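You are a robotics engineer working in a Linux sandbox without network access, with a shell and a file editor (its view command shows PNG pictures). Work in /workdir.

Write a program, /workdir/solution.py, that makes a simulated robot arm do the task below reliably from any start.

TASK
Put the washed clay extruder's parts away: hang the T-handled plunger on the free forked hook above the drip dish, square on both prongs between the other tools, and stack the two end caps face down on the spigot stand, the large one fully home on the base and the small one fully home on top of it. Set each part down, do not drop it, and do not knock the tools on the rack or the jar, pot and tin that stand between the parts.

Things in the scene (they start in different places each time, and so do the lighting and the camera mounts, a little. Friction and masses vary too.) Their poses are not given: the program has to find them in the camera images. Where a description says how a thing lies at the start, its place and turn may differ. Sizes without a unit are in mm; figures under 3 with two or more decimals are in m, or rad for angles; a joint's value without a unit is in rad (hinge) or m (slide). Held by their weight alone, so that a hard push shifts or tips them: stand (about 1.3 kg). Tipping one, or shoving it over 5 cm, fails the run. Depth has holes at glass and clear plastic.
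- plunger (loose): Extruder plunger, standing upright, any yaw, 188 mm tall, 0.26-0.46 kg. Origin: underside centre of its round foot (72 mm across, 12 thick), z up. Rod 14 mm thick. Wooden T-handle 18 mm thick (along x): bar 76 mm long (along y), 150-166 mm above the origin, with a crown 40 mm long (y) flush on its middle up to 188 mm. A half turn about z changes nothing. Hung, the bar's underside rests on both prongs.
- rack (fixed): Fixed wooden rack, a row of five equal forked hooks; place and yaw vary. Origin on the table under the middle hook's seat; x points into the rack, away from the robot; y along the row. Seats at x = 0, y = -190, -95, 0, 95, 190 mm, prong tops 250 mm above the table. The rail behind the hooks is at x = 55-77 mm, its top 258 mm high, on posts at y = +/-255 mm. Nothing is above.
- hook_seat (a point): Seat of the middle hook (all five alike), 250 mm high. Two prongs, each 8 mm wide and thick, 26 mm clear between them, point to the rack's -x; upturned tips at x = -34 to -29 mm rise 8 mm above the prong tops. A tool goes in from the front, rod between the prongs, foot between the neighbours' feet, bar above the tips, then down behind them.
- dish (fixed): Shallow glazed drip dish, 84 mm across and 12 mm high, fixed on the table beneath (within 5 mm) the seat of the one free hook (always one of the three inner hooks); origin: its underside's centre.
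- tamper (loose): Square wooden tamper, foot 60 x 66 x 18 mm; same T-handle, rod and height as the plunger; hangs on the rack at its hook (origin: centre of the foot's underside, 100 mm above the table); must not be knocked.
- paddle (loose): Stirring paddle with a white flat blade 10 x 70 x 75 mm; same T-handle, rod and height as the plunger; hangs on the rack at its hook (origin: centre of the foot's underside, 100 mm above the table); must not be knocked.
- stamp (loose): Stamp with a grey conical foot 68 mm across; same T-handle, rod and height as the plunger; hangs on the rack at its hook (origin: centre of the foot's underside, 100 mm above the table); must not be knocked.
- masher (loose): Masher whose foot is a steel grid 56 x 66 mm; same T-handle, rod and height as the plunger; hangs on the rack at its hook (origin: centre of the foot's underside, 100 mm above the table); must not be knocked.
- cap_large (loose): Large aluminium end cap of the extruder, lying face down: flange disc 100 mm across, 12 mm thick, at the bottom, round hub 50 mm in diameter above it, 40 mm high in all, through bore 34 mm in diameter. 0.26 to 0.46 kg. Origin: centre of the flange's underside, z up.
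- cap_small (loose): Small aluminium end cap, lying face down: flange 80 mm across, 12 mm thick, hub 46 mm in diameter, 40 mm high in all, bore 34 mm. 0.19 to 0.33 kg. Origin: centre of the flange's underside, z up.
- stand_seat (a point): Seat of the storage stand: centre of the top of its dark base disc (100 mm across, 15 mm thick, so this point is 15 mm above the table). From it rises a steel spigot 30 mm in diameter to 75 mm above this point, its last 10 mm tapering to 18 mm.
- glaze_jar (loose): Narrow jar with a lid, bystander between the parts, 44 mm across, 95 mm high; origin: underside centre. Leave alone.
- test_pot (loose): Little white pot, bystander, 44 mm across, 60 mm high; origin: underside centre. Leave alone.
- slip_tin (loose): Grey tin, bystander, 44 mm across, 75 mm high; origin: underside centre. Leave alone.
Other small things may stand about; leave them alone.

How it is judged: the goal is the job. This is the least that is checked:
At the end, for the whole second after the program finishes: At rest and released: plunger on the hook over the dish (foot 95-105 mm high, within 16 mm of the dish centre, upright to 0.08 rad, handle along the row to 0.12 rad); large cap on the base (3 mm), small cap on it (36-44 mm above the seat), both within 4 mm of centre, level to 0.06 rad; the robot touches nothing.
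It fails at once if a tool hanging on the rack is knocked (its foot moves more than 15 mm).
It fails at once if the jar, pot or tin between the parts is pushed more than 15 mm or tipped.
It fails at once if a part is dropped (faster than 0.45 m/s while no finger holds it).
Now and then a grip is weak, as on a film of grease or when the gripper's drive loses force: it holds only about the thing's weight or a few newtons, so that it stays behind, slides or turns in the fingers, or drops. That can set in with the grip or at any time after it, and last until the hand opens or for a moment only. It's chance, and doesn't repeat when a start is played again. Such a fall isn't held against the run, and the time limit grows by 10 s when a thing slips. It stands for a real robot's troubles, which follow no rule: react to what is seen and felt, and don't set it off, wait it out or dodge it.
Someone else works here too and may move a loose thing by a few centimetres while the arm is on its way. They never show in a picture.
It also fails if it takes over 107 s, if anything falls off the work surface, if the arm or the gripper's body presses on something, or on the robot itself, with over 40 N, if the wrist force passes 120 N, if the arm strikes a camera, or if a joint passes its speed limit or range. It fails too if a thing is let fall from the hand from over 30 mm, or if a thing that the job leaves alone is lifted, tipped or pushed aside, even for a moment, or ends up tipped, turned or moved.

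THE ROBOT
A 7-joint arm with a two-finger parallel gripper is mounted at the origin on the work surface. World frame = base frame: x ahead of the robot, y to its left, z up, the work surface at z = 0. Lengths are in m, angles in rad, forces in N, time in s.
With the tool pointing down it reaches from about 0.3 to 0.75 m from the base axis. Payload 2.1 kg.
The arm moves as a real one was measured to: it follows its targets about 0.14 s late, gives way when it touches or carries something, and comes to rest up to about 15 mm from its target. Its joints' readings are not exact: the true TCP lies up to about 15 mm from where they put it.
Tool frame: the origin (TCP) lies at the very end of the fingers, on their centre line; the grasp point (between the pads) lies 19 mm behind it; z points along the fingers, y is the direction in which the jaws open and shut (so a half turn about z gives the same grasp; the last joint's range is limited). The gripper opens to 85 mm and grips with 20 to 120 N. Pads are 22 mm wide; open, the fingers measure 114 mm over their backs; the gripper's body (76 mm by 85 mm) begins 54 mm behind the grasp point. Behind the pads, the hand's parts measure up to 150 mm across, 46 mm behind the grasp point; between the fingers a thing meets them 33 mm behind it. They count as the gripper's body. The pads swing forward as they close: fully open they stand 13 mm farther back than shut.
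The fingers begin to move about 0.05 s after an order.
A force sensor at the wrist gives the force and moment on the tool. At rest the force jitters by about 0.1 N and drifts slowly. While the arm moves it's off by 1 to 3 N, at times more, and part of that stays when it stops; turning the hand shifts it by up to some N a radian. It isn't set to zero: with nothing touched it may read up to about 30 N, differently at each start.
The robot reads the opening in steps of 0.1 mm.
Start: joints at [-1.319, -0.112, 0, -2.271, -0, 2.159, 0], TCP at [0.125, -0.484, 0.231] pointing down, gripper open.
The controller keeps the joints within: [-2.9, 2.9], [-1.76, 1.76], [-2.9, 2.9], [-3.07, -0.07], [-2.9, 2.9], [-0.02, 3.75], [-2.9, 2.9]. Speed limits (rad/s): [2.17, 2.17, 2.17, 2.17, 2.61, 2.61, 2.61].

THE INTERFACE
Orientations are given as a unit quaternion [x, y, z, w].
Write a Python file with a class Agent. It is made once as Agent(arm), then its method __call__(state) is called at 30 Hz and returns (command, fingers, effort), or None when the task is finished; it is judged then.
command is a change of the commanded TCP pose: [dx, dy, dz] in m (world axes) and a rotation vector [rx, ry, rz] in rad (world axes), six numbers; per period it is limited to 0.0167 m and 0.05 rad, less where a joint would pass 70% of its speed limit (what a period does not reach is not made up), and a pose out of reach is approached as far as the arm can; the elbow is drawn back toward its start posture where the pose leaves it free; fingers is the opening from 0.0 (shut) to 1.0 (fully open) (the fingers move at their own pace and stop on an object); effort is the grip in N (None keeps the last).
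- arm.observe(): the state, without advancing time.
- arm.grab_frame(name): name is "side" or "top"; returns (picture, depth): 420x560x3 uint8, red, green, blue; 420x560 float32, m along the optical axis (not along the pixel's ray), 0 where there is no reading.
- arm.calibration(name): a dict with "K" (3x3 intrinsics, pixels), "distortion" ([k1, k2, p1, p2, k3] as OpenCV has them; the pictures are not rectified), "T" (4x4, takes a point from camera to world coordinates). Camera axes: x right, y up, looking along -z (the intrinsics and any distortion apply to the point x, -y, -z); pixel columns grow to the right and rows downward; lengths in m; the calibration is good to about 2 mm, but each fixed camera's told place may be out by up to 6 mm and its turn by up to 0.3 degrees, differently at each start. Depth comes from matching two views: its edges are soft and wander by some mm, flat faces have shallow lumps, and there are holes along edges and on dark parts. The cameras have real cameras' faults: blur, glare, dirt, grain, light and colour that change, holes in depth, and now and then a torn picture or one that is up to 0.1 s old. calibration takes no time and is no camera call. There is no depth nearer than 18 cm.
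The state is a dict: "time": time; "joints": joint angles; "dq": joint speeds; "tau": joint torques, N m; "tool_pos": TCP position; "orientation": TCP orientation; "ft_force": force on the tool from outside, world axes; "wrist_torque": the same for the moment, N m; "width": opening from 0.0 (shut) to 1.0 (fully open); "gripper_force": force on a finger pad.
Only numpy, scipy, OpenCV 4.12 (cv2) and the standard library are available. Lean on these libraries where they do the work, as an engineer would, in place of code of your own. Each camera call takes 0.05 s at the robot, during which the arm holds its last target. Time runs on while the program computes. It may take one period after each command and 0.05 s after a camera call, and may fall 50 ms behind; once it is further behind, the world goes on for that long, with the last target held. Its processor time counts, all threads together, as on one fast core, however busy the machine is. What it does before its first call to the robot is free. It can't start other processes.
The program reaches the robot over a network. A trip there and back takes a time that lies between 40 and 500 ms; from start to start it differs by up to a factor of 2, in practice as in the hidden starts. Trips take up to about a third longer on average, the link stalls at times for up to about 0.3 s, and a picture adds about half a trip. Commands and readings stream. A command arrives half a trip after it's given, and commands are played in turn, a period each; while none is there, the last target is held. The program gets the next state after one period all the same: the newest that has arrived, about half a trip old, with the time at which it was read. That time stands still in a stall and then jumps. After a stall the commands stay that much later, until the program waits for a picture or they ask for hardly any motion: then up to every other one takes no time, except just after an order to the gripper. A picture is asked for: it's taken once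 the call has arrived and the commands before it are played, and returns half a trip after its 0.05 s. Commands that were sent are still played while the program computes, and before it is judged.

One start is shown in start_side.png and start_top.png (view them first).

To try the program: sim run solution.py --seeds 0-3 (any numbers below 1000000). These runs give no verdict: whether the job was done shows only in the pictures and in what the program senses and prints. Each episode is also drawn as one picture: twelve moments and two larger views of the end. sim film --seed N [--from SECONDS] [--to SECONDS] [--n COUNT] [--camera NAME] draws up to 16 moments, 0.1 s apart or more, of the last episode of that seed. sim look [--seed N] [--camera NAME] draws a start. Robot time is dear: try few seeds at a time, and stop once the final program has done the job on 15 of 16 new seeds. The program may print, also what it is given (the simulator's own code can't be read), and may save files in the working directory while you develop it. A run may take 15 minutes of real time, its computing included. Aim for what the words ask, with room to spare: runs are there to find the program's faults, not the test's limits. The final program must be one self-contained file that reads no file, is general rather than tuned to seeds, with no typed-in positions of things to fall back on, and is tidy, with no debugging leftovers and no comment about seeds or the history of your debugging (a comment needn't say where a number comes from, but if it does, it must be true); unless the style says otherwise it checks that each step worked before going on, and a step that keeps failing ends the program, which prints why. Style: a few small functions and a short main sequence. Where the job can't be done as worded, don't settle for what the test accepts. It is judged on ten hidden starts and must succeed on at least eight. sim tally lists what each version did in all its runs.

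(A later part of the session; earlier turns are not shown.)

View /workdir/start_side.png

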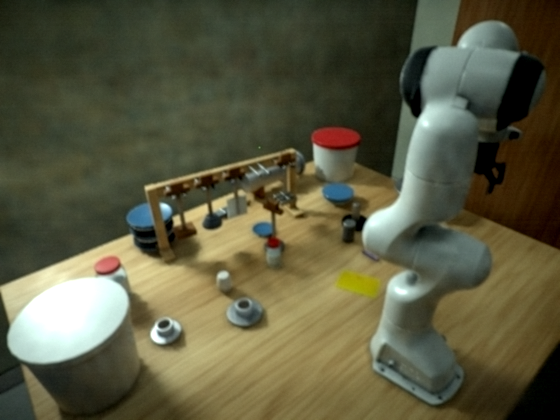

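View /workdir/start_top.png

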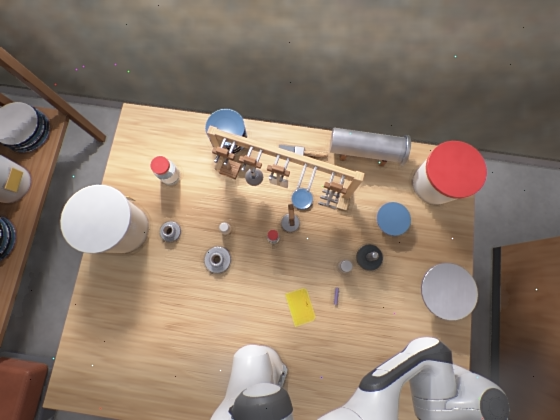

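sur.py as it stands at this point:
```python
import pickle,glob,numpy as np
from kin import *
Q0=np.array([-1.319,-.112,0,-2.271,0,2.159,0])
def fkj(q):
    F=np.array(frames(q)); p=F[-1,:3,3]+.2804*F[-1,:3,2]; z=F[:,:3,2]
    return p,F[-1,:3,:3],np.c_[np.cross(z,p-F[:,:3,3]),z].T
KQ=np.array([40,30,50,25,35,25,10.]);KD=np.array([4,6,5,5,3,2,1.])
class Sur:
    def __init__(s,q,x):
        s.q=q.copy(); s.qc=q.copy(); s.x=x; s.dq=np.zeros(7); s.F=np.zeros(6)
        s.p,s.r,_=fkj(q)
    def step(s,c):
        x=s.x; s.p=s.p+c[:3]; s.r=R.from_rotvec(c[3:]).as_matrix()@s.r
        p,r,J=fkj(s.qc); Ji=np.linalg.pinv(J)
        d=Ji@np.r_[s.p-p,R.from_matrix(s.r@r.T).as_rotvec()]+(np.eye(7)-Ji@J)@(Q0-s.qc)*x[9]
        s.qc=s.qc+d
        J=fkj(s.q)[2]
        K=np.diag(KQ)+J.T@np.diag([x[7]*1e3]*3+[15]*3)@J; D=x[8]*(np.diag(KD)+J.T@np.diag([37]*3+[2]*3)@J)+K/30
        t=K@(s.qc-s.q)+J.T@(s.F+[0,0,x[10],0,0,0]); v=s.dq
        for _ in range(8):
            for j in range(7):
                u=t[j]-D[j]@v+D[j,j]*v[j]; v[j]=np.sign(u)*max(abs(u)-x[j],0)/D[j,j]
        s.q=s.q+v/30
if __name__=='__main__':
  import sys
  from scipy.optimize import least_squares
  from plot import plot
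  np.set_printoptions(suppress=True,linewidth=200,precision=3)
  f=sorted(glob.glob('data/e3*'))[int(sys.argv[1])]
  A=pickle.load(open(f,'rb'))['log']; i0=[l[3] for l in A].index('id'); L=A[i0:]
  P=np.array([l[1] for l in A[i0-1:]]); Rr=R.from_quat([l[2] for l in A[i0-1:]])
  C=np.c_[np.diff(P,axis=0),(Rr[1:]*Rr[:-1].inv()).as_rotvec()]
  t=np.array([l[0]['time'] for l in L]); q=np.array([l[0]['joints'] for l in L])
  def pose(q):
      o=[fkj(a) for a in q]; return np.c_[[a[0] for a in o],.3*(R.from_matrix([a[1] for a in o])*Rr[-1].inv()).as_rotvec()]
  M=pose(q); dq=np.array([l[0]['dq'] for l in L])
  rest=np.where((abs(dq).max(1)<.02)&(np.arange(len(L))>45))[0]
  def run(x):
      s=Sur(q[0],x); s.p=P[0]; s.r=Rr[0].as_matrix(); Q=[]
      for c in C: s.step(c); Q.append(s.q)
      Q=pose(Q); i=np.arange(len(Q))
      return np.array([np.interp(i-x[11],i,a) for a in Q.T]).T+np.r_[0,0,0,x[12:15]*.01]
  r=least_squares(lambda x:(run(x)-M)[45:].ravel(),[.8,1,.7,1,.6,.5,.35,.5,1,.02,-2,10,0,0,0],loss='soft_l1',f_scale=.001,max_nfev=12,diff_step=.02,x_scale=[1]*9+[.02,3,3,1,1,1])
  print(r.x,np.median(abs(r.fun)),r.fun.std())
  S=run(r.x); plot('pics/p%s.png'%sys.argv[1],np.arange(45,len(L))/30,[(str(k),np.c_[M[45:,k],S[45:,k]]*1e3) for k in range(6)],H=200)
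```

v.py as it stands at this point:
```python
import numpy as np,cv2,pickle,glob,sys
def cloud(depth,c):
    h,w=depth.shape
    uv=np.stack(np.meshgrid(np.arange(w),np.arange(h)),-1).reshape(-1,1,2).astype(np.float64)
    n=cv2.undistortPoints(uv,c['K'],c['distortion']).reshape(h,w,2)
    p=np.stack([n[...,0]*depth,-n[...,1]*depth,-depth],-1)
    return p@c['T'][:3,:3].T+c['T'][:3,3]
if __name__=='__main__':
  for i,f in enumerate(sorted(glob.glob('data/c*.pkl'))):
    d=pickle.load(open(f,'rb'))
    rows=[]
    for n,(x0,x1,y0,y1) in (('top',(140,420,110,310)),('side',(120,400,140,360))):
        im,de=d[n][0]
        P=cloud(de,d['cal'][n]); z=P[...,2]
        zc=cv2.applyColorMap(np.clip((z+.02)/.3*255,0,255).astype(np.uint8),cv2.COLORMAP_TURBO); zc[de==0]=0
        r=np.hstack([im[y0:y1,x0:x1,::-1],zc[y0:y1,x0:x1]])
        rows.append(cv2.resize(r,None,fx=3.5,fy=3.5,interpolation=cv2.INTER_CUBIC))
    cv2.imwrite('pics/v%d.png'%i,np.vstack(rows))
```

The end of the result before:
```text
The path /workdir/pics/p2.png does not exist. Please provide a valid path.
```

```bash
cd /workdir; sed -i "s/max_nfev=12,/max_nfev=14,bounds=([.1]*7+[.1,.3,.002,-8,3,-3,-3,-3],[3]*7+[2,2,.1,8,16,3,3,3]),/; s/10,0,0,0\],loss/10,.3,.3,.3],loss/" sur.py; for i in 0 1 2; do OMP_NUM_THREADS=1 python3 sur.py $i 2>&1 | tail -3 & done; wait
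```

View /workdir/pics/p2.png

```text
[ 1.063  1.123  1.03   0.9    0.314  0.406  0.483  0.193  0.3    0.022 -1.273 11.609  0.287 -0.004 -0.008] 0.0009531509094177095 0.0024314908828217403
[ 1.23   1.032  0.955  0.924  0.376  0.374  0.473  0.2    0.539  0.011 -1.276 10.98   0.295 -0.002 -0.031] 0.0008804177769872426 0.0024197092384470016
[ 1.922  1.036  1.122  0.962  0.647  0.389  0.478  0.26   0.3    0.009 -1.398 11.056  0.418 -0.006 -0.11 ] 0.0007980662836726174 0.0021218813264504313
```

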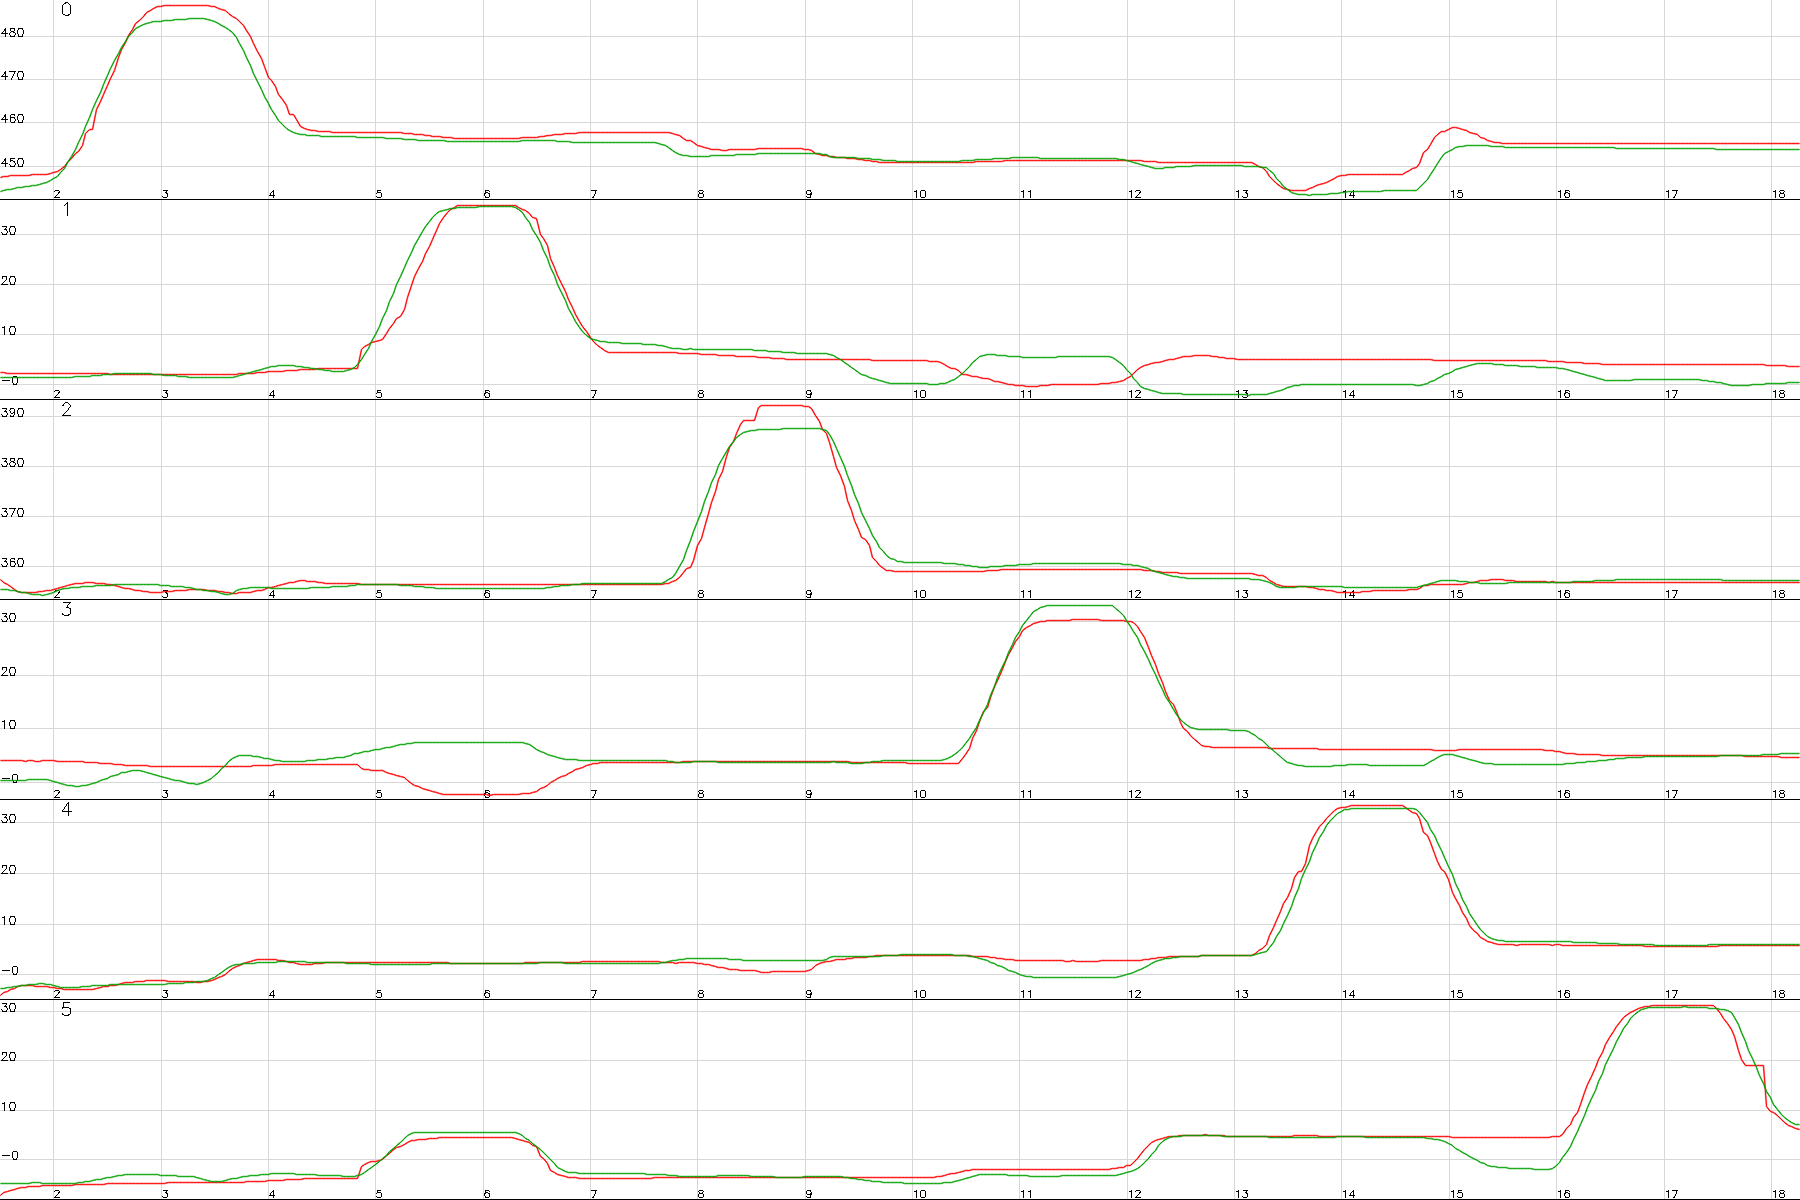

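```bash
cd /workdir; cat > tune.py <<'E'
from sur import *
import sys
from multiprocessing import Pool
def down(yaw): return R.from_euler('z',yaw)*R.from_euler('x',np.pi)
XS=[np.array([1.1,1.1,1,.9,.4,.4,.48,.2,.5,.015,-1.3]),np.array([1.1,1.2,.9,1.2,.8,.5,.45,.45,1,.015,-5])]
def trial(a):
    ki,kp,ks,x,D,seed=a; rg=np.random.default_rng(seed)
    s=Sur(np.array([-.3,-.12,.1,-2.3,0,2.2,0.]),x); p,r=s.p.copy(),R.from_matrix(s.r)
    H=[(p,r)]*20; ref=[(p,r)]*20; b=np.zeros(6); cp,cr=p,r; out=[]
    W=np.r_[1,1,1,.25,.25,.25]
    def tick(p,r,axis=None,on=True):
        nonlocal b,cp,cr
        ref.append((p,r)); mp,mr=H[-D]; rp,rr=ref[-12]
        e=np.r_[rp-mp,(rr*mr.inv()).as_rotvec()]
        if axis is not None: e[:3]-=axis*(axis@e[:3])
        if not on: e*=0
        b=b+(ki*e+ks*np.clip(e*W/.001,-1,1)/W)/30
        u=b+kp*e
        np_,nr=p+u[:3],R.from_rotvec(u[3:])*r
        s.step(np.r_[np_-cp,(nr*cr.inv()).as_rotvec()]); cp,cr=np_,nr
        a,m,_=fkj(s.q); H.append((a,R.from_matrix(m)))
        return np.r_[p-a,(r*H[-1][1].inv()).as_rotvec()]
    for rep in range(3):
        g=np.r_[rg.uniform(.38,.58),rg.uniform(-.35,.35),.2]; gr=down(rg.uniform(-1,1))
        w=(gr*r.inv()).as_rotvec(); b*=.5
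        for u in .5-.5*np.cos(np.linspace(0,np.pi,60)): tick(p+u*(g-p),R.from_rotvec(u*w)*r,on=False)
        p,r=g,gr
        E=[tick(p,r,on=i>14) for i in range(30)]; e1=E[-1]
        ax=np.array([0,0,1.]) if rep<2 else np.array([-1.,0,0]); g=p-.09*ax
        E=np.array([tick(p+u*(g-p),r,ax) for u in .5-.5*np.cos(np.linspace(0,np.pi,40))]); p=g
        E2=np.array([tick(p,r,ax if i<12 else None) for i in range(45)])
        lat=lambda e:np.linalg.norm(e[:3]-ax*(ax@e[:3]))
        out.append([np.linalg.norm(e1[:3]),lat(E[25]),lat(E[-1]),lat(E2[15]),np.linalg.norm(E2[30,:3]),np.linalg.norm(E2[-1,:3]),np.linalg.norm(E2[15,3:])])
    return out
np.set_printoptions(suppress=True,linewidth=200,precision=1)
with Pool(4) as P:
  for c in [(0,0,0),(1.5,0,0),(2.5,0,0),(1.5,.5,0),(2.5,.5,0),(3.5,.6,0),(1.5,.5,.002),(1.5,.5,.004),(2,.8,.002)]:
    print(c,end=' ')
    for D in(7,11,15):
      o=np.array(P.map(trial,[(*c,x,D,k) for x in XS for k in range(4)])).reshape(-1,7)*1e3
      print(np.sqrt((o**2).mean(0)),end=' ')
    print()
E
OMP_NUM_THREADS=1 python3 tune.py
```

```text
(0, 0, 0) [ 9.4  3.4  3.3  3.7  6.   6.  18. ] [ 9.4  3.4  3.3  3.7  6.   6.  18. ] [ 9.4  3.4  3.3  3.7  6.   6.  18. ] 
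(1.5, 0, 0) [3.9 5.1 3.  2.1 2.3 1.4 7.9] [ 3.6  6.3  4.2  3.3  2.7  2.3 10.1] [ 3.5  7.5  5.9  4.1  4.2  4.4 13.1] 
(2.5, 0, 0) [1.3 4.9 1.8 1.6 1.9 2.5 6.4] [ 1.5  6.8  3.2  3.5  3.9  5.7 12.8] [ 2.   9.8  4.6  7.2  8.1 10.3 22.1] 
(1.5, 0.5, 0) [2.4 2.9 1.5 0.9 1.7 1.1 4.8] [1.  3.8 1.7 1.  0.9 1.  4.9] [2.2 4.6 2.  1.3 2.4 2.3 5.9] 
(2.5, 0.5, 0) [0.9 2.6 1.2 0.6 0.8 0.8 3.4] [3.6 3.  1.9 1.1 3.6 3.4 4.8] [ 6.4  4.3  3.2  2.9  8.3  6.8 13.2] 
(3.5, 0.6, 0) [2.6 1.5 1.2 0.8 2.6 2.3 3. ] [ 7.3  3.6  2.8  1.9  8.7  4.4 10.9] [11.5  7.7  7.1  9.6 18.2 12.2 28.7] 
(1.5, 0.5, 0.002) [1.6 3.1 1.3 0.5 1.3 0.6 3.7] [1.5 3.4 1.9 1.1 1.4 1.4 4.5] [3.3 4.6 2.  2.2 3.7 3.4 9.8] 
(1.5, 0.5, 0.004) [1.1 2.4 1.4 0.7 1.2 0.9 4.3] [2.8 2.5 2.6 1.9 2.6 2.8 8. ] [ 4.7  4.2  3.1  3.9  5.2  5.2 16.4] 
(2, 0.8, 0.002) [1.3 1.4 1.3 0.7 1.1 1.1 2.6] [4.5 2.3 2.  1.5 4.  3.2 7.2] [ 8.   4.   3.3  2.8  8.   5.4 15.6]
```

```bash
cd /workdir; cat > p1.py <<'E'
"""Hang the plunger on the free hook and stack both end caps on the spigot stand.

Units are m, rad, N and s. The top camera finds the things; both cameras watch the hand to
calibrate the arm against them; the wrist force guards every approach and confirms every step.
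"""
from collections import deque
from itertools import product

import cv2
import numpy as np
from scipy import ndimage
from scipy.optimize import least_squares
from scipy.spatial import cKDTree
from scipy.spatial.transform import Rotation

cv2.setNumThreads(1)
UP = np.array([0.0, 0.0, 1.0])

# Round things as stacks of cylinders: (radius, bottom, top).
SHAPES = {
    "large cap": [(0.050, 0.0, 0.012), (0.025, 0.012, 0.040)],
    "small cap": [(0.040, 0.0, 0.012), (0.023, 0.012, 0.040)],
    "stand": [(0.050, 0.0, 0.015), (0.015, 0.015, 0.085)],
    "plunger": [(0.036, 0.0, 0.012)],
    "dish": [(0.042, 0.006, 0.012)],
}
BORE, CAP_HEIGHT, SEAT, SPIGOT_TOP = 0.017, 0.040, 0.015, 0.090
HOOKS, PRONG_TOP, BAR_BOTTOM = 0.095 * np.arange(-2, 3), 0.250, 0.150

# The arm: modified Denavit-Hartenberg rows (a, d, alpha), and points on the last joint's axis.
LINKS = [(0, 0.333, 0), (0, 0, -np.pi / 2), (0, 0.316, np.pi / 2), (0.0825, 0, np.pi / 2),
         (-0.0825, 0.384, -np.pi / 2), (0, 0, np.pi / 2), (0.088, 0, np.pi / 2)]
WRIST_TO_TCP, FULL_OPENING = 0.2804, 0.085
COVER_RIM, COVER_TOP, COVER_RADIUS = -0.349, -0.353, 0.0335  # dark disc on top of the wrist


class Failure(Exception):
    """A step did not work."""


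# ---------------------------------------------------------------- geometry

def unit(v):
    return v / np.linalg.norm(v, axis=-1, keepdims=True)


def heading(angle):
    return np.stack([np.cos(angle), np.sin(angle), np.zeros_like(angle)], -1)


def placed(points, poses):
    """Model points (N, 3) at each of the table poses (M, 3: x, y, yaw), as (M, N, 3)."""
    poses = np.atleast_2d(poses)
    turn = Rotation.from_rotvec(poses[:, 2:] * UP).as_matrix()
    return points @ turn.transpose(0, 2, 1) + (poses * (1 - UP))[:, None]


def tool_frame(joints):
    """Position and rotation matrix of the TCP."""
    pos, rot = np.zeros(3), np.eye(3)
    for (a, d, alpha), q in zip(LINKS, joints):
        rot = rot @ cv2.Rodrigues(np.array([alpha, 0.0, 0.0]))[0]
        pos = pos + rot @ (a, 0, d)
        rot = rot @ cv2.Rodrigues(q * UP)[0]
    return pos + WRIST_TO_TCP * rot[:, 2], rot


def maximise(score, start, span, levels=4, count=5):
    """Coarse-to-fine grid search within start +/- span. Returns the best point and its score."""
    best, span = np.array(start, float), np.array(span, float)
    for _ in range(levels):
        grid = best + np.array(list(product(*[np.linspace(-s, s, count if s else 1) for s in span])))
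        scores = score(grid)
        best, span, count = grid[scores.argmax()], span * 1.5 / (count - 1), 5
    return best, scores.max()


# ---------------------------------------------------------------- outlines
# An outline is an array (N, 2, 3): pairs of points just either side of an edge.

def edge(a, b, across, count, reach=0.003):
    return np.linspace(a, b, count)[:, None] + np.outer([-reach, reach], across)


def circle(radius, height, count=32, reach=0.0035):
    rays = heading(np.linspace(0, 2 * np.pi, count, endpoint=False))
    z = np.broadcast_to(height(rays) if callable(height) else height, count)
    return rays[:, None] * np.array([[radius - reach], [radius + reach]]) + np.outer(z, UP)[:, None]


def round_outline(name, to_camera):
    """A round thing's outline: its base disc shows the lower rim on the side facing the camera."""
    radius, bottom, top = SHAPES[name][0]
    parts = [circle(radius, lambda rays: np.where(rays @ to_camera > 0, bottom, top), 48)]
    if "cap" in name:
        parts.append(circle(BORE, CAP_HEIGHT, 16))
    return np.concatenate(parts)


def handle_outline():
    parts = []
    for s in (-1, 1):
        parts += [edge((s * 0.009, -0.018, 0.188), (s * 0.009, 0.018, 0.188), (1, 0, 0), 8),
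                  edge((-0.006, s * 0.020, 0.188), (0.006, s * 0.020, 0.188), (0, 1, 0), 2),
                  edge((-0.006, s * 0.038, 0.162), (0.006, s * 0.038, 0.162), (0, 1, 0), 3)]
        parts += [edge((s * 0.009, t * 0.024, z), (s * 0.009, t * 0.036, z), (1, 0, 0), 3)
                  for t in (-1, 1) for z in (0.166, 0.150)]
    return np.concatenate(parts)


def rack_outline(free_y):
    parts = [edge((x, -0.24, 0.258), (x, 0.24, 0.258), (1, 0, 0), 24) for x in (0.055, 0.077)]
    for y, side in product(HOOKS, (-0.017, 0.017)):
        start, count = (-0.025, 10) if y == free_y else (0.030, 3)
        parts += [edge((start, y + side + s, 0.246), (0.048, y + side + s, 0.246), (0, 1, 0), count)
                  for s in (-0.004, 0.004)]
    return np.concatenate(parts)


def gripper_outline():
    """The open gripper in the tool frame, seen along the tool's x axis from a little above."""
    parts = []
    for s in (-1, 1):
        lines = [((0, 0.0365, -0.150), (0, 0.0365, -0.118), (0, 1, 0), 8),
                 ((0, 0.0665, -0.088), (0, 0.0720, -0.052), (0, 1, 0), 10),
                 ((0, 0.0440, -0.030), (0, 0.0440, -0.014), (0, 1, 0), 6),
                 ((0, 0.0540, -0.030), (0, 0.0520, -0.014), (0, 1, 0), 6),
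                 ((-0.012, 0.060, -0.049), (-0.012, 0.069, -0.049), (0, 0, 1), 4),
                 ((-0.020, 0.002, -0.072), (-0.020, 0.022, -0.072), (0, 0, 1), 6)]
        parts += [edge(*line) * (1, s, 1) for line in lines]
    return np.concatenate(parts)


# ---------------------------------------------------------------- cameras

class Camera:
    """A fixed camera. Its correction is a shift (3), a turn (3) and a depth scale (1)."""

    def __init__(self, calibration):
        self.K, self.distortion, self.told = (calibration[k] for k in ("K", "distortion", "T"))
        self.pixel_rays = self.rays(np.dstack(np.meshgrid(np.arange(560.0), np.arange(420.0))))
        self.correct(np.zeros(7))

    def correct(self, correction):
        self.pos = self.told[:3, 3] + correction[:3]
        self.rot = cv2.Rodrigues(correction[3:6])[0] @ self.told[:3, :3] * (1, -1, -1)
        self.scale = 1 + correction[6]

    def rays(self, pixels):
        flat = cv2.undistortPoints(pixels.reshape(-1, 1, 2), self.K, self.distortion)
        return cv2.convertPointsToHomogeneous(flat).reshape(*pixels.shape[:-1], 3)

    def project(self, points):
        local = (points.reshape(-1, 3) - self.pos) @ self.rot
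        pixels = cv2.projectPoints(local, np.zeros(3), np.zeros(3), self.K, self.distortion)[0]
        return pixels.reshape(*points.shape[:-1], 2)

    def to_world(self, local):
        return self.pos + self.scale * local @ self.rot.T

    def on_plane(self, pixel, z):
        ray = self.rot @ self.rays(pixel)
        return self.pos + ray * (z - self.pos[2]) / ray[2]


class View:
    """One picture with its depth."""

    def __init__(self, camera, picture, depth):
        self.camera = camera
        picture = cv2.GaussianBlur(picture.astype(np.float32) / 255, (0, 0), 0.5)
        self.colour = cv2.cvtColor(picture, cv2.COLOR_RGB2Lab) * np.float32([0.6, 1, 1])
        self.local = camera.pixel_rays * np.where(depth > 0, depth, np.nan)[..., None]

    def cloud(self):
        return self.camera.to_world(self.local)

    def contrast(self, outlines):
        """How well each outline (M, N, 2, 3) lies on edges in the picture, from 0 to 1."""
        pixels = self.camera.project(outlines).astype(np.float32)
        inner, outer = (cv2.remap(self.colour, pixels[:, :, k].copy(), None, cv2.INTER_CUBIC) for k in (0, 1))
        step = np.linalg.norm(outer - inner, axis=-1)
        return (step / (step + 12)).mean(axis=1)

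    def fit(self, outline, start, span, **search):
        """The table pose (x, y, yaw) near start at which the outline fits best, and its score."""
        def score(poses):
            return self.contrast(placed(outline.reshape(-1, 3), poses).reshape(len(poses), -1, 2, 3))
        return maximise(score, start, span, **search)

    def fit_round(self, name, near, span=0.010, **search):
        outline = round_outline(name, self.camera.pos - (*near[:2], 0))
        return self.fit(outline, (*near[:2], 0), (span, span, 0), **search)


# ---------------------------------------------------------------- finding things

def in_reach(points):
    distance = np.hypot(points[..., 0], points[..., 1])
    return (points[..., 0] > 0.2) & (distance > 0.28) & (distance < 0.80)


def height_matches(view, name, cell=0.004, count=4):
    """The places where the measured heights look most like a round thing: (x, y, rms misfit)."""
    points = view.cloud().reshape(-1, 3)
    points = points[in_reach(points) & (abs(points[:, 2] - 0.035) < 0.06)]
    xs, ys = np.arange(0.15, 0.85, cell), np.arange(-0.8, 0.8, cell)
    sums = [np.histogram2d(points[:, 0], points[:, 1], (xs, ys), weights=points[:, 2] ** k)[0] for k in range(3)]
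    r = np.hypot(*np.mgrid[-16:17, -16:17]) * cell
    model = np.max([(r < radius) * top for radius, _, top in SHAPES[name]], axis=0)
    if "cap" in name:
        model[r < BORE] = 0.008
    model, window = ndimage.gaussian_filter(model, 1.2), 1.0 * (r < SHAPES[name][0][0] + 0.012)
    seen = cv2.filter2D(sums[0], -1, window)
    squares = sum(cv2.filter2D(s, -1, k * window) for s, k in zip(sums, (model ** 2, -2 * model, 1)))
    misfit = np.where(seen > 0.4 * window.sum(), np.sqrt(abs(squares) / np.maximum(seen, 1)), 1)
    blank = np.sqrt(np.average(model ** 2, weights=window))
    i, j = np.nonzero((misfit == ndimage.minimum_filter(misfit, 15)) & (misfit < 0.85 * blank))
    found = np.c_[xs[i] + cell / 2, ys[j] + cell / 2, misfit[i, j] / blank]
    return found[np.argsort(found[:, 2])[:count]]


def find_round(view, name):
    """Pose of a cap or the stand: the candidate that agrees best with both depth and colour."""
    fits = [(*view.fit_round(name, match), match[2]) for match in height_matches(view, name)]
    DBG(name, [(np.round(f[0][:2], 3).tolist(), round(f[1], 2), round(f[2], 2)) for f in fits])
    fits = [(score - 0.5 * misfit, pose) for pose, score, misfit in fits if score > 0.22]
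    if not fits:
        raise Failure(f"cannot see the {name}")
    return max(fits, key=lambda fit: fit[0])[1]


def find_rack(view):
    """Pose of the rack and the y of its free hook in the rack's frame."""
    points = view.cloud().reshape(-1, 3)
    points = points[(points[:, 0] > 0.4) & (abs(points[:, 1]) < 0.5) & (abs(points[:, 2] - 0.27) < 0.035)]
    rail = points[abs(points[:, 2] - 0.256) < 0.010]
    if len(rail) < 200:
        raise Failure("cannot see the rack")

    def on_rail(line):
        return abs(rail @ heading(line[..., 0]).T - line[..., 1]) < 0.012
    lines = np.array(list(product(np.arange(-0.6, 0.6, 0.015), np.arange(0.4, 0.9, 0.008))))
    rail = rail[on_rail(lines[on_rail(lines).sum(axis=0).argmax()])]
    dx, dy, x, y = cv2.fitLine(np.float32(rail[:, :2]), cv2.DIST_L2, 0, 0.01, 0.01).ravel()
    yaw = np.arctan(-dx / dy)
    along, centre = heading(yaw + np.pi / 2), np.array([x, y, 0])
    centre += along * np.percentile((rail - centre) @ along, [1, 99]).mean()
    pose = centre - 0.066 * heading(yaw) + yaw * UP
    crowns = placed(np.c_[0 * HOOKS, HOOKS, 0 * HOOKS + 0.28][1:4], pose)[0]
    free_y = HOOKS[1 + cKDTree(points).query_ball_point(crowns, 0.025, return_length=True).argmin()]
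    DBG('rack0', pose, cKDTree(points).query_ball_point(crowns, 0.025, return_length=True))
    return view.fit(rack_outline(free_y), pose, (0.004, 0.010, 0.012))[0], free_y


def find_plunger(view, rack):
    """Pose of the plunger standing on the table."""
    cloud = view.cloud()
    high = in_reach(cloud) & (abs(cloud[..., 2] - 0.175) < 0.025)
    labels, count = ndimage.label(ndimage.binary_dilation(high))
    fits = []
    for blob in (cloud[high & (labels == k + 1)] for k in range(count)):
        centre = blob.mean(axis=0)
        x, y, _ = Rotation.from_rotvec(-rack[2] * UP).apply(centre - rack)
        if not 25 < len(blob) < 350 or (x > -0.045 and abs(y) < 0.29):
            continue
        foot, foot_score = view.fit_round("plunger", centre, 0.016, count=9)
        yaw = view.fit(handle_outline(), foot, (0, 0, np.pi / 2), count=31, levels=3)[0][2]
        pose, score = view.fit(handle_outline(), foot + yaw * UP, (0.002, 0.002, 0.06), levels=3)
        DBG('plunger', len(blob), centre, foot, pose, foot_score, score)
        if min(score, foot_score) > 0.2:
            fits.append((score + foot_score, (pose + foot + pose[2] * UP) / 2))
    if not fits:
        raise Failure("cannot see the plunger standing upright")
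    return max(fits, key=lambda fit: fit[0])[1]


# ---------------------------------------------------------------- calibration

class Calibration:
    """Estimates the joints' offsets and the cameras' corrections from all that has been seen."""

    PRIOR = np.r_[[0.008] * 7, np.tile([0.004] * 3 + [0.003] * 3 + [0.005], 2)]

    def __init__(self, top, side):
        self.top, self.side, self.residuals = top, side, []
        self.apply(np.zeros(len(self.PRIOR)))

    def apply(self, scaled):
        self.scaled, values = scaled, scaled * self.PRIOR
        self.offsets = values[:7]
        self.top.correct(values[7:14])
        self.side.correct(values[14:])

    def solve(self):
        def misfit(scaled):
            self.apply(scaled)
            return np.concatenate([scaled / 2] + [residual() / 2 for residual in self.residuals])
        self.apply(least_squares(misfit, self.scaled, loss="soft_l1", max_nfev=6).x)

    def tool(self, joints):
        return tool_frame(joints + self.offsets)

    def add_table(self, view):
        cloud = view.cloud()
        table = in_reach(cloud) & (abs(cloud[..., 1]) < 0.45) & (abs(cloud[..., 2]) < 0.025)
        table &= abs(cloud[..., 2] - np.median(cloud[table][:, 2])) < 0.008
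        quarter = 2 * (cloud[..., 0] > 0.45) + (cloud[..., 1] > 0)
        patches = np.array([view.local[table & (quarter == k)].mean(axis=0) for k in range(4)])
        self.residuals.append(lambda: view.camera.to_world(patches)[:, 2] / 0.001)

    def add_landmark(self, side_view, name, pose):
        """Tie the cameras together with a round thing that the top camera found at pose."""
        seen, score = side_view.fit_round(name, pose, 0.016, count=9)
        DBG('lm', name, (seen - pose)[:2] * 1e3, score)
        if score > 0.3:
            above, aside = (c.project(np.r_[p[:2], 0.006]) for c, p in ((self.top, pose), (self.side, seen)))
            self.residuals.append(lambda: (self.side.project(self.top.on_plane(above, 0.006)) - aside) / 0.35)

    def add_cover(self, view, joints):
        """The dark cover on the wrist, as the top camera sees it."""
        def on_axis(z):
            pos, rot = self.tool(joints)
            return pos + z * rot[:, 2]
        outline = circle(COVER_RADIUS, 0.0, 48, 0.0018) @ self.tool(joints)[1].T + on_axis(COVER_RIM)
        shift, score = view.fit(outline, (0, 0, 0), (0.020, 0.020, 0), count=17)
        DBG('cover', shift * 1e3, score)
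        pixel = self.top.project(on_axis(COVER_RIM) + shift)
        face = view.local[np.linalg.norm(view.cloud() - on_axis(COVER_TOP) - shift, axis=-1) < 0.025]
        if score < 0.2 or len(face) < 30:
            return False
        depth = np.median(face[:, 2])
        self.residuals.append(lambda: np.r_[
            (self.top.project(on_axis(COVER_RIM)) - pixel) / 0.3,
            ((on_axis(COVER_TOP) - self.top.pos) @ self.top.rot[:, 2] - depth * self.top.scale) / 0.0015])
        return True

    def add_gripper(self, view, joints):
        """The open gripper, held square to the side camera."""
        def knuckles(shift=0.0):
            pos, rot = self.tool(joints)
            return pos + rot @ (shift - 0.06 * UP)
        pos, rot = self.tool(joints)
        outline = gripper_outline()
        shift, score = maximise(lambda shifts: view.contrast(pos + (outline + shifts[:, None, None]) @ rot.T),
                                (0, 0, 0), (0, 0.018, 0.018), count=15)
        DBG('grip', shift * 1e3, score)
        if score < 0.3:
            return False
        pixel = self.side.project(knuckles(shift))
        self.residuals.append(lambda: (self.side.project(knuckles()) - pixel) / (0.25, 0.5))
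        return True


def DBG(*a):
    pass
E
cat > t1.py <<'E'
import pickle,glob,sys,time,p1
from p1 import *
np.set_printoptions(suppress=True,linewidth=200,precision=3)
if len(sys.argv)>1: p1.DBG=print
T=[]
for i,f in enumerate(sorted(glob.glob('data/c*.pkl'))):
    d=pickle.load(open(f,'rb')); t0=time.time()
    top,side=Camera(d['cal']['top']),Camera(d['cal']['side']); c=Calibration(top,side)
    v,s=View(top,*d['top'][0]),View(side,*d['side'][0]); c.add_table(v); c.add_table(s); c.solve(); t1=time.time()
    out=[]
    for k in range(2):
        v=View(top,*d['top'][k])
        rack,fy=find_rack(v); P={n:find_round(v,n) for n in('large cap','small cap','stand')}; P['plunger']=find_plunger(v,rack)
        seat=placed(np.array([[0,fy,0]]),rack)[0,0]; P['dish']=v.fit_round('dish',seat)[0]
        out.append(np.array(list(P.values())+[rack]))
    t2=time.time()
    for n in P: c.add_landmark(s,n,P[n])
    c.solve()
    loc=lambda p:Rotation.from_rotvec(-rack[2]*UP).apply(p*(1-UP)-rack*(1-UP))[:2]
    print(i,'t %.2f %.2f'%(t1-t0,(t2-t1)/2),'rep',abs(out[0]-out[1]).max(0)*1e3,'rack',rack,'dish',(loc(P['dish'])-(0,fy))*1e3,'near',[(n,(loc(P[n])*1e3).round().tolist()) for n in list(P)[:4] if loc(P[n])[0]>-.11],'res',np.array([r() for r in c.residuals[2:]]).ravel().round(1))
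    top.correct(np.zeros(7)); c=Calibration(top,side); c.add_table(View(top,*d['top'][0])); c.solve()
    im=cv2.resize(d['top'][1][0][...,::-1],None,fx=3,fy=3,interpolation=cv2.INTER_CUBIC)
    O=[placed(round_outline(n,top.pos-P[n]).mean(1),P[n]*(1-UP))[0] for n in P]+[placed(handle_outline().mean(1),P['plunger'])[0],placed(rack_outline(fy).mean(1),rack)[0]]
    for u in top.project(np.vstack(O))*3+1: cv2.circle(im,tuple(np.round(u).astype(int)),1,(0,255,0),-1)
    T.append(im[400:900,440:1280])
for k in range(0,28,10): cv2.imwrite('pics/f%d.png'%k,np.vstack([np.hstack(T[i:i+2]) for i in range(k,min(k+10,28),2)]))
E
OMP_NUM_THREADS=1 python3 t1.py
```

```text
0 t 2.33 5.84 rep [0.403 0.264 8.243] rack [ 0.646 -0.024 -0.163] dish [3.777 0.622] near [('plunger', [-109.0, 272.0])] res [ 1.3 -0.2 -0.2  0.3 -1.2 -0.7  1.2  2.4 -0.8 -1.4]
1 t 2.44 5.12 rep [0.652 3.914 4.219] rack [ 0.666 -0.027 -0.198] dish [0.149 1.494] near [('small cap', [-76.0, 6.0])] res [-0.5 -2.6 -1.3  1.5 20.5  2.4  0.8 -0.3 -3.4 -1.9]
2 t 0.14 1.80 rep [0.284 0.34  4.219] rack [ 0.646 -0.106  0.031] dish [-3.395 -0.158] near [] res [ 0.5 -0.3 -0.1 -0.4  0.2  3.  -0.7 -1.9]
3 t 0.11 0.75 rep [0.264 0.2   3.555] rack [ 0.589  0.032 -0.009] dish [0.934 3.661] near [('large cap', [-49.0, -395.0]), ('stand', [-82.0, -121.0])] res [-1.   2.8 -0.2  0.9  0.2 -1.6 -0.3  0.1  1.3 -1.2]
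4 t 0.55 2.52 rep [0.261 0.191 0.531] rack [ 0.672  0.001 -0.172] dish [4.188 0.995] near [] res [-0.7  0.2  1.1  2.6 -0.3 -0.5  0.  -4.8]
5 t 0.53 3.40 rep [0.326 0.264 4.219] rack [ 0.549  0.018 -0.087] dish [-4.038  2.235] near [('small cap', [33.0, -412.0]), ('stand', [-28.0, 358.0]), ('plunger', [-73.0, 129.0])] res [-2.1  1.3  7.6 -2.4  0.9 -1.3 -1.5  2.2]
6 t 0.14 5.08 rep [0.233 0.436 2.07 ] rack [ 0.653 -0.015 -0.044] dish [-4.142 -3.576] near [] res [ 2.2  1.4  0.2 -1.7 -0.5 -0.2 -1.3  0.1]
7 t 0.12 0.50 rep [ 0.229  0.053 31.089] rack [ 0.613  0.134 -0.104] dish [-0.654 -0.51 ] near [('plunger', [-70.0, -152.0])] res [ 1.4  2.3  2.  -0.2  0.3  1.2 -1.9 -2.4 -2.9 -1.4]
8 t 1.25 3.68 rep [0.266 0.472 2.265] rack [0.631 0.087 0.113] dish [-0.417  0.224] near [] res [ 0.7  2.5  2.2  1.3  0.6  0.3 -1.7 -2.4 -3.5 -2.9]
9 t 0.14 1.44 rep [ 0.626  0.723 15.469] rack [0.591 0.032 0.108] dish [-4.428  0.657] near [('plunger', [-77.0, 109.0])] res [ 1.  -1.3 -0.4  0.4 -0.3  0.8 -0.1 -0.7]
10 t 0.12 0.68 rep [0.191 0.168 7.031] rack [ 0.678 -0.039 -0.144] dish [-1.752  2.085] near [] res [ 1.4  1.5 -1.3  0.7 -0.7  0.9  0.2 -2.6  0.5 -2.2]
11 t 0.13 0.99 rep [0.462 0.264 1.231] rack [ 0.582 -0.058 -0.187] dish [-0.177 -0.481] near [('small cap', [-95.0, 322.0]), ('stand', [-94.0, -33.0])] res [-0.8  1.4  1.2 -1.5  0.6  1.5 -0.7 -2.4]
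Traceback (most recent call last):
  File "/workdir/t1.py", line 13, in <module>
    rack,fy=find_rack(v); P={n:find_round(v,n) for n in('large cap','small cap','stand')}; P['plunger']=find_plunger(v,rack)
                               ~~~~~~~~~~^^^^^
  File "/workdir/p1.py", line 229, in find_round
    raise Failure(f"cannot see the {name}")
p1.Failure: cannot see the stand
```

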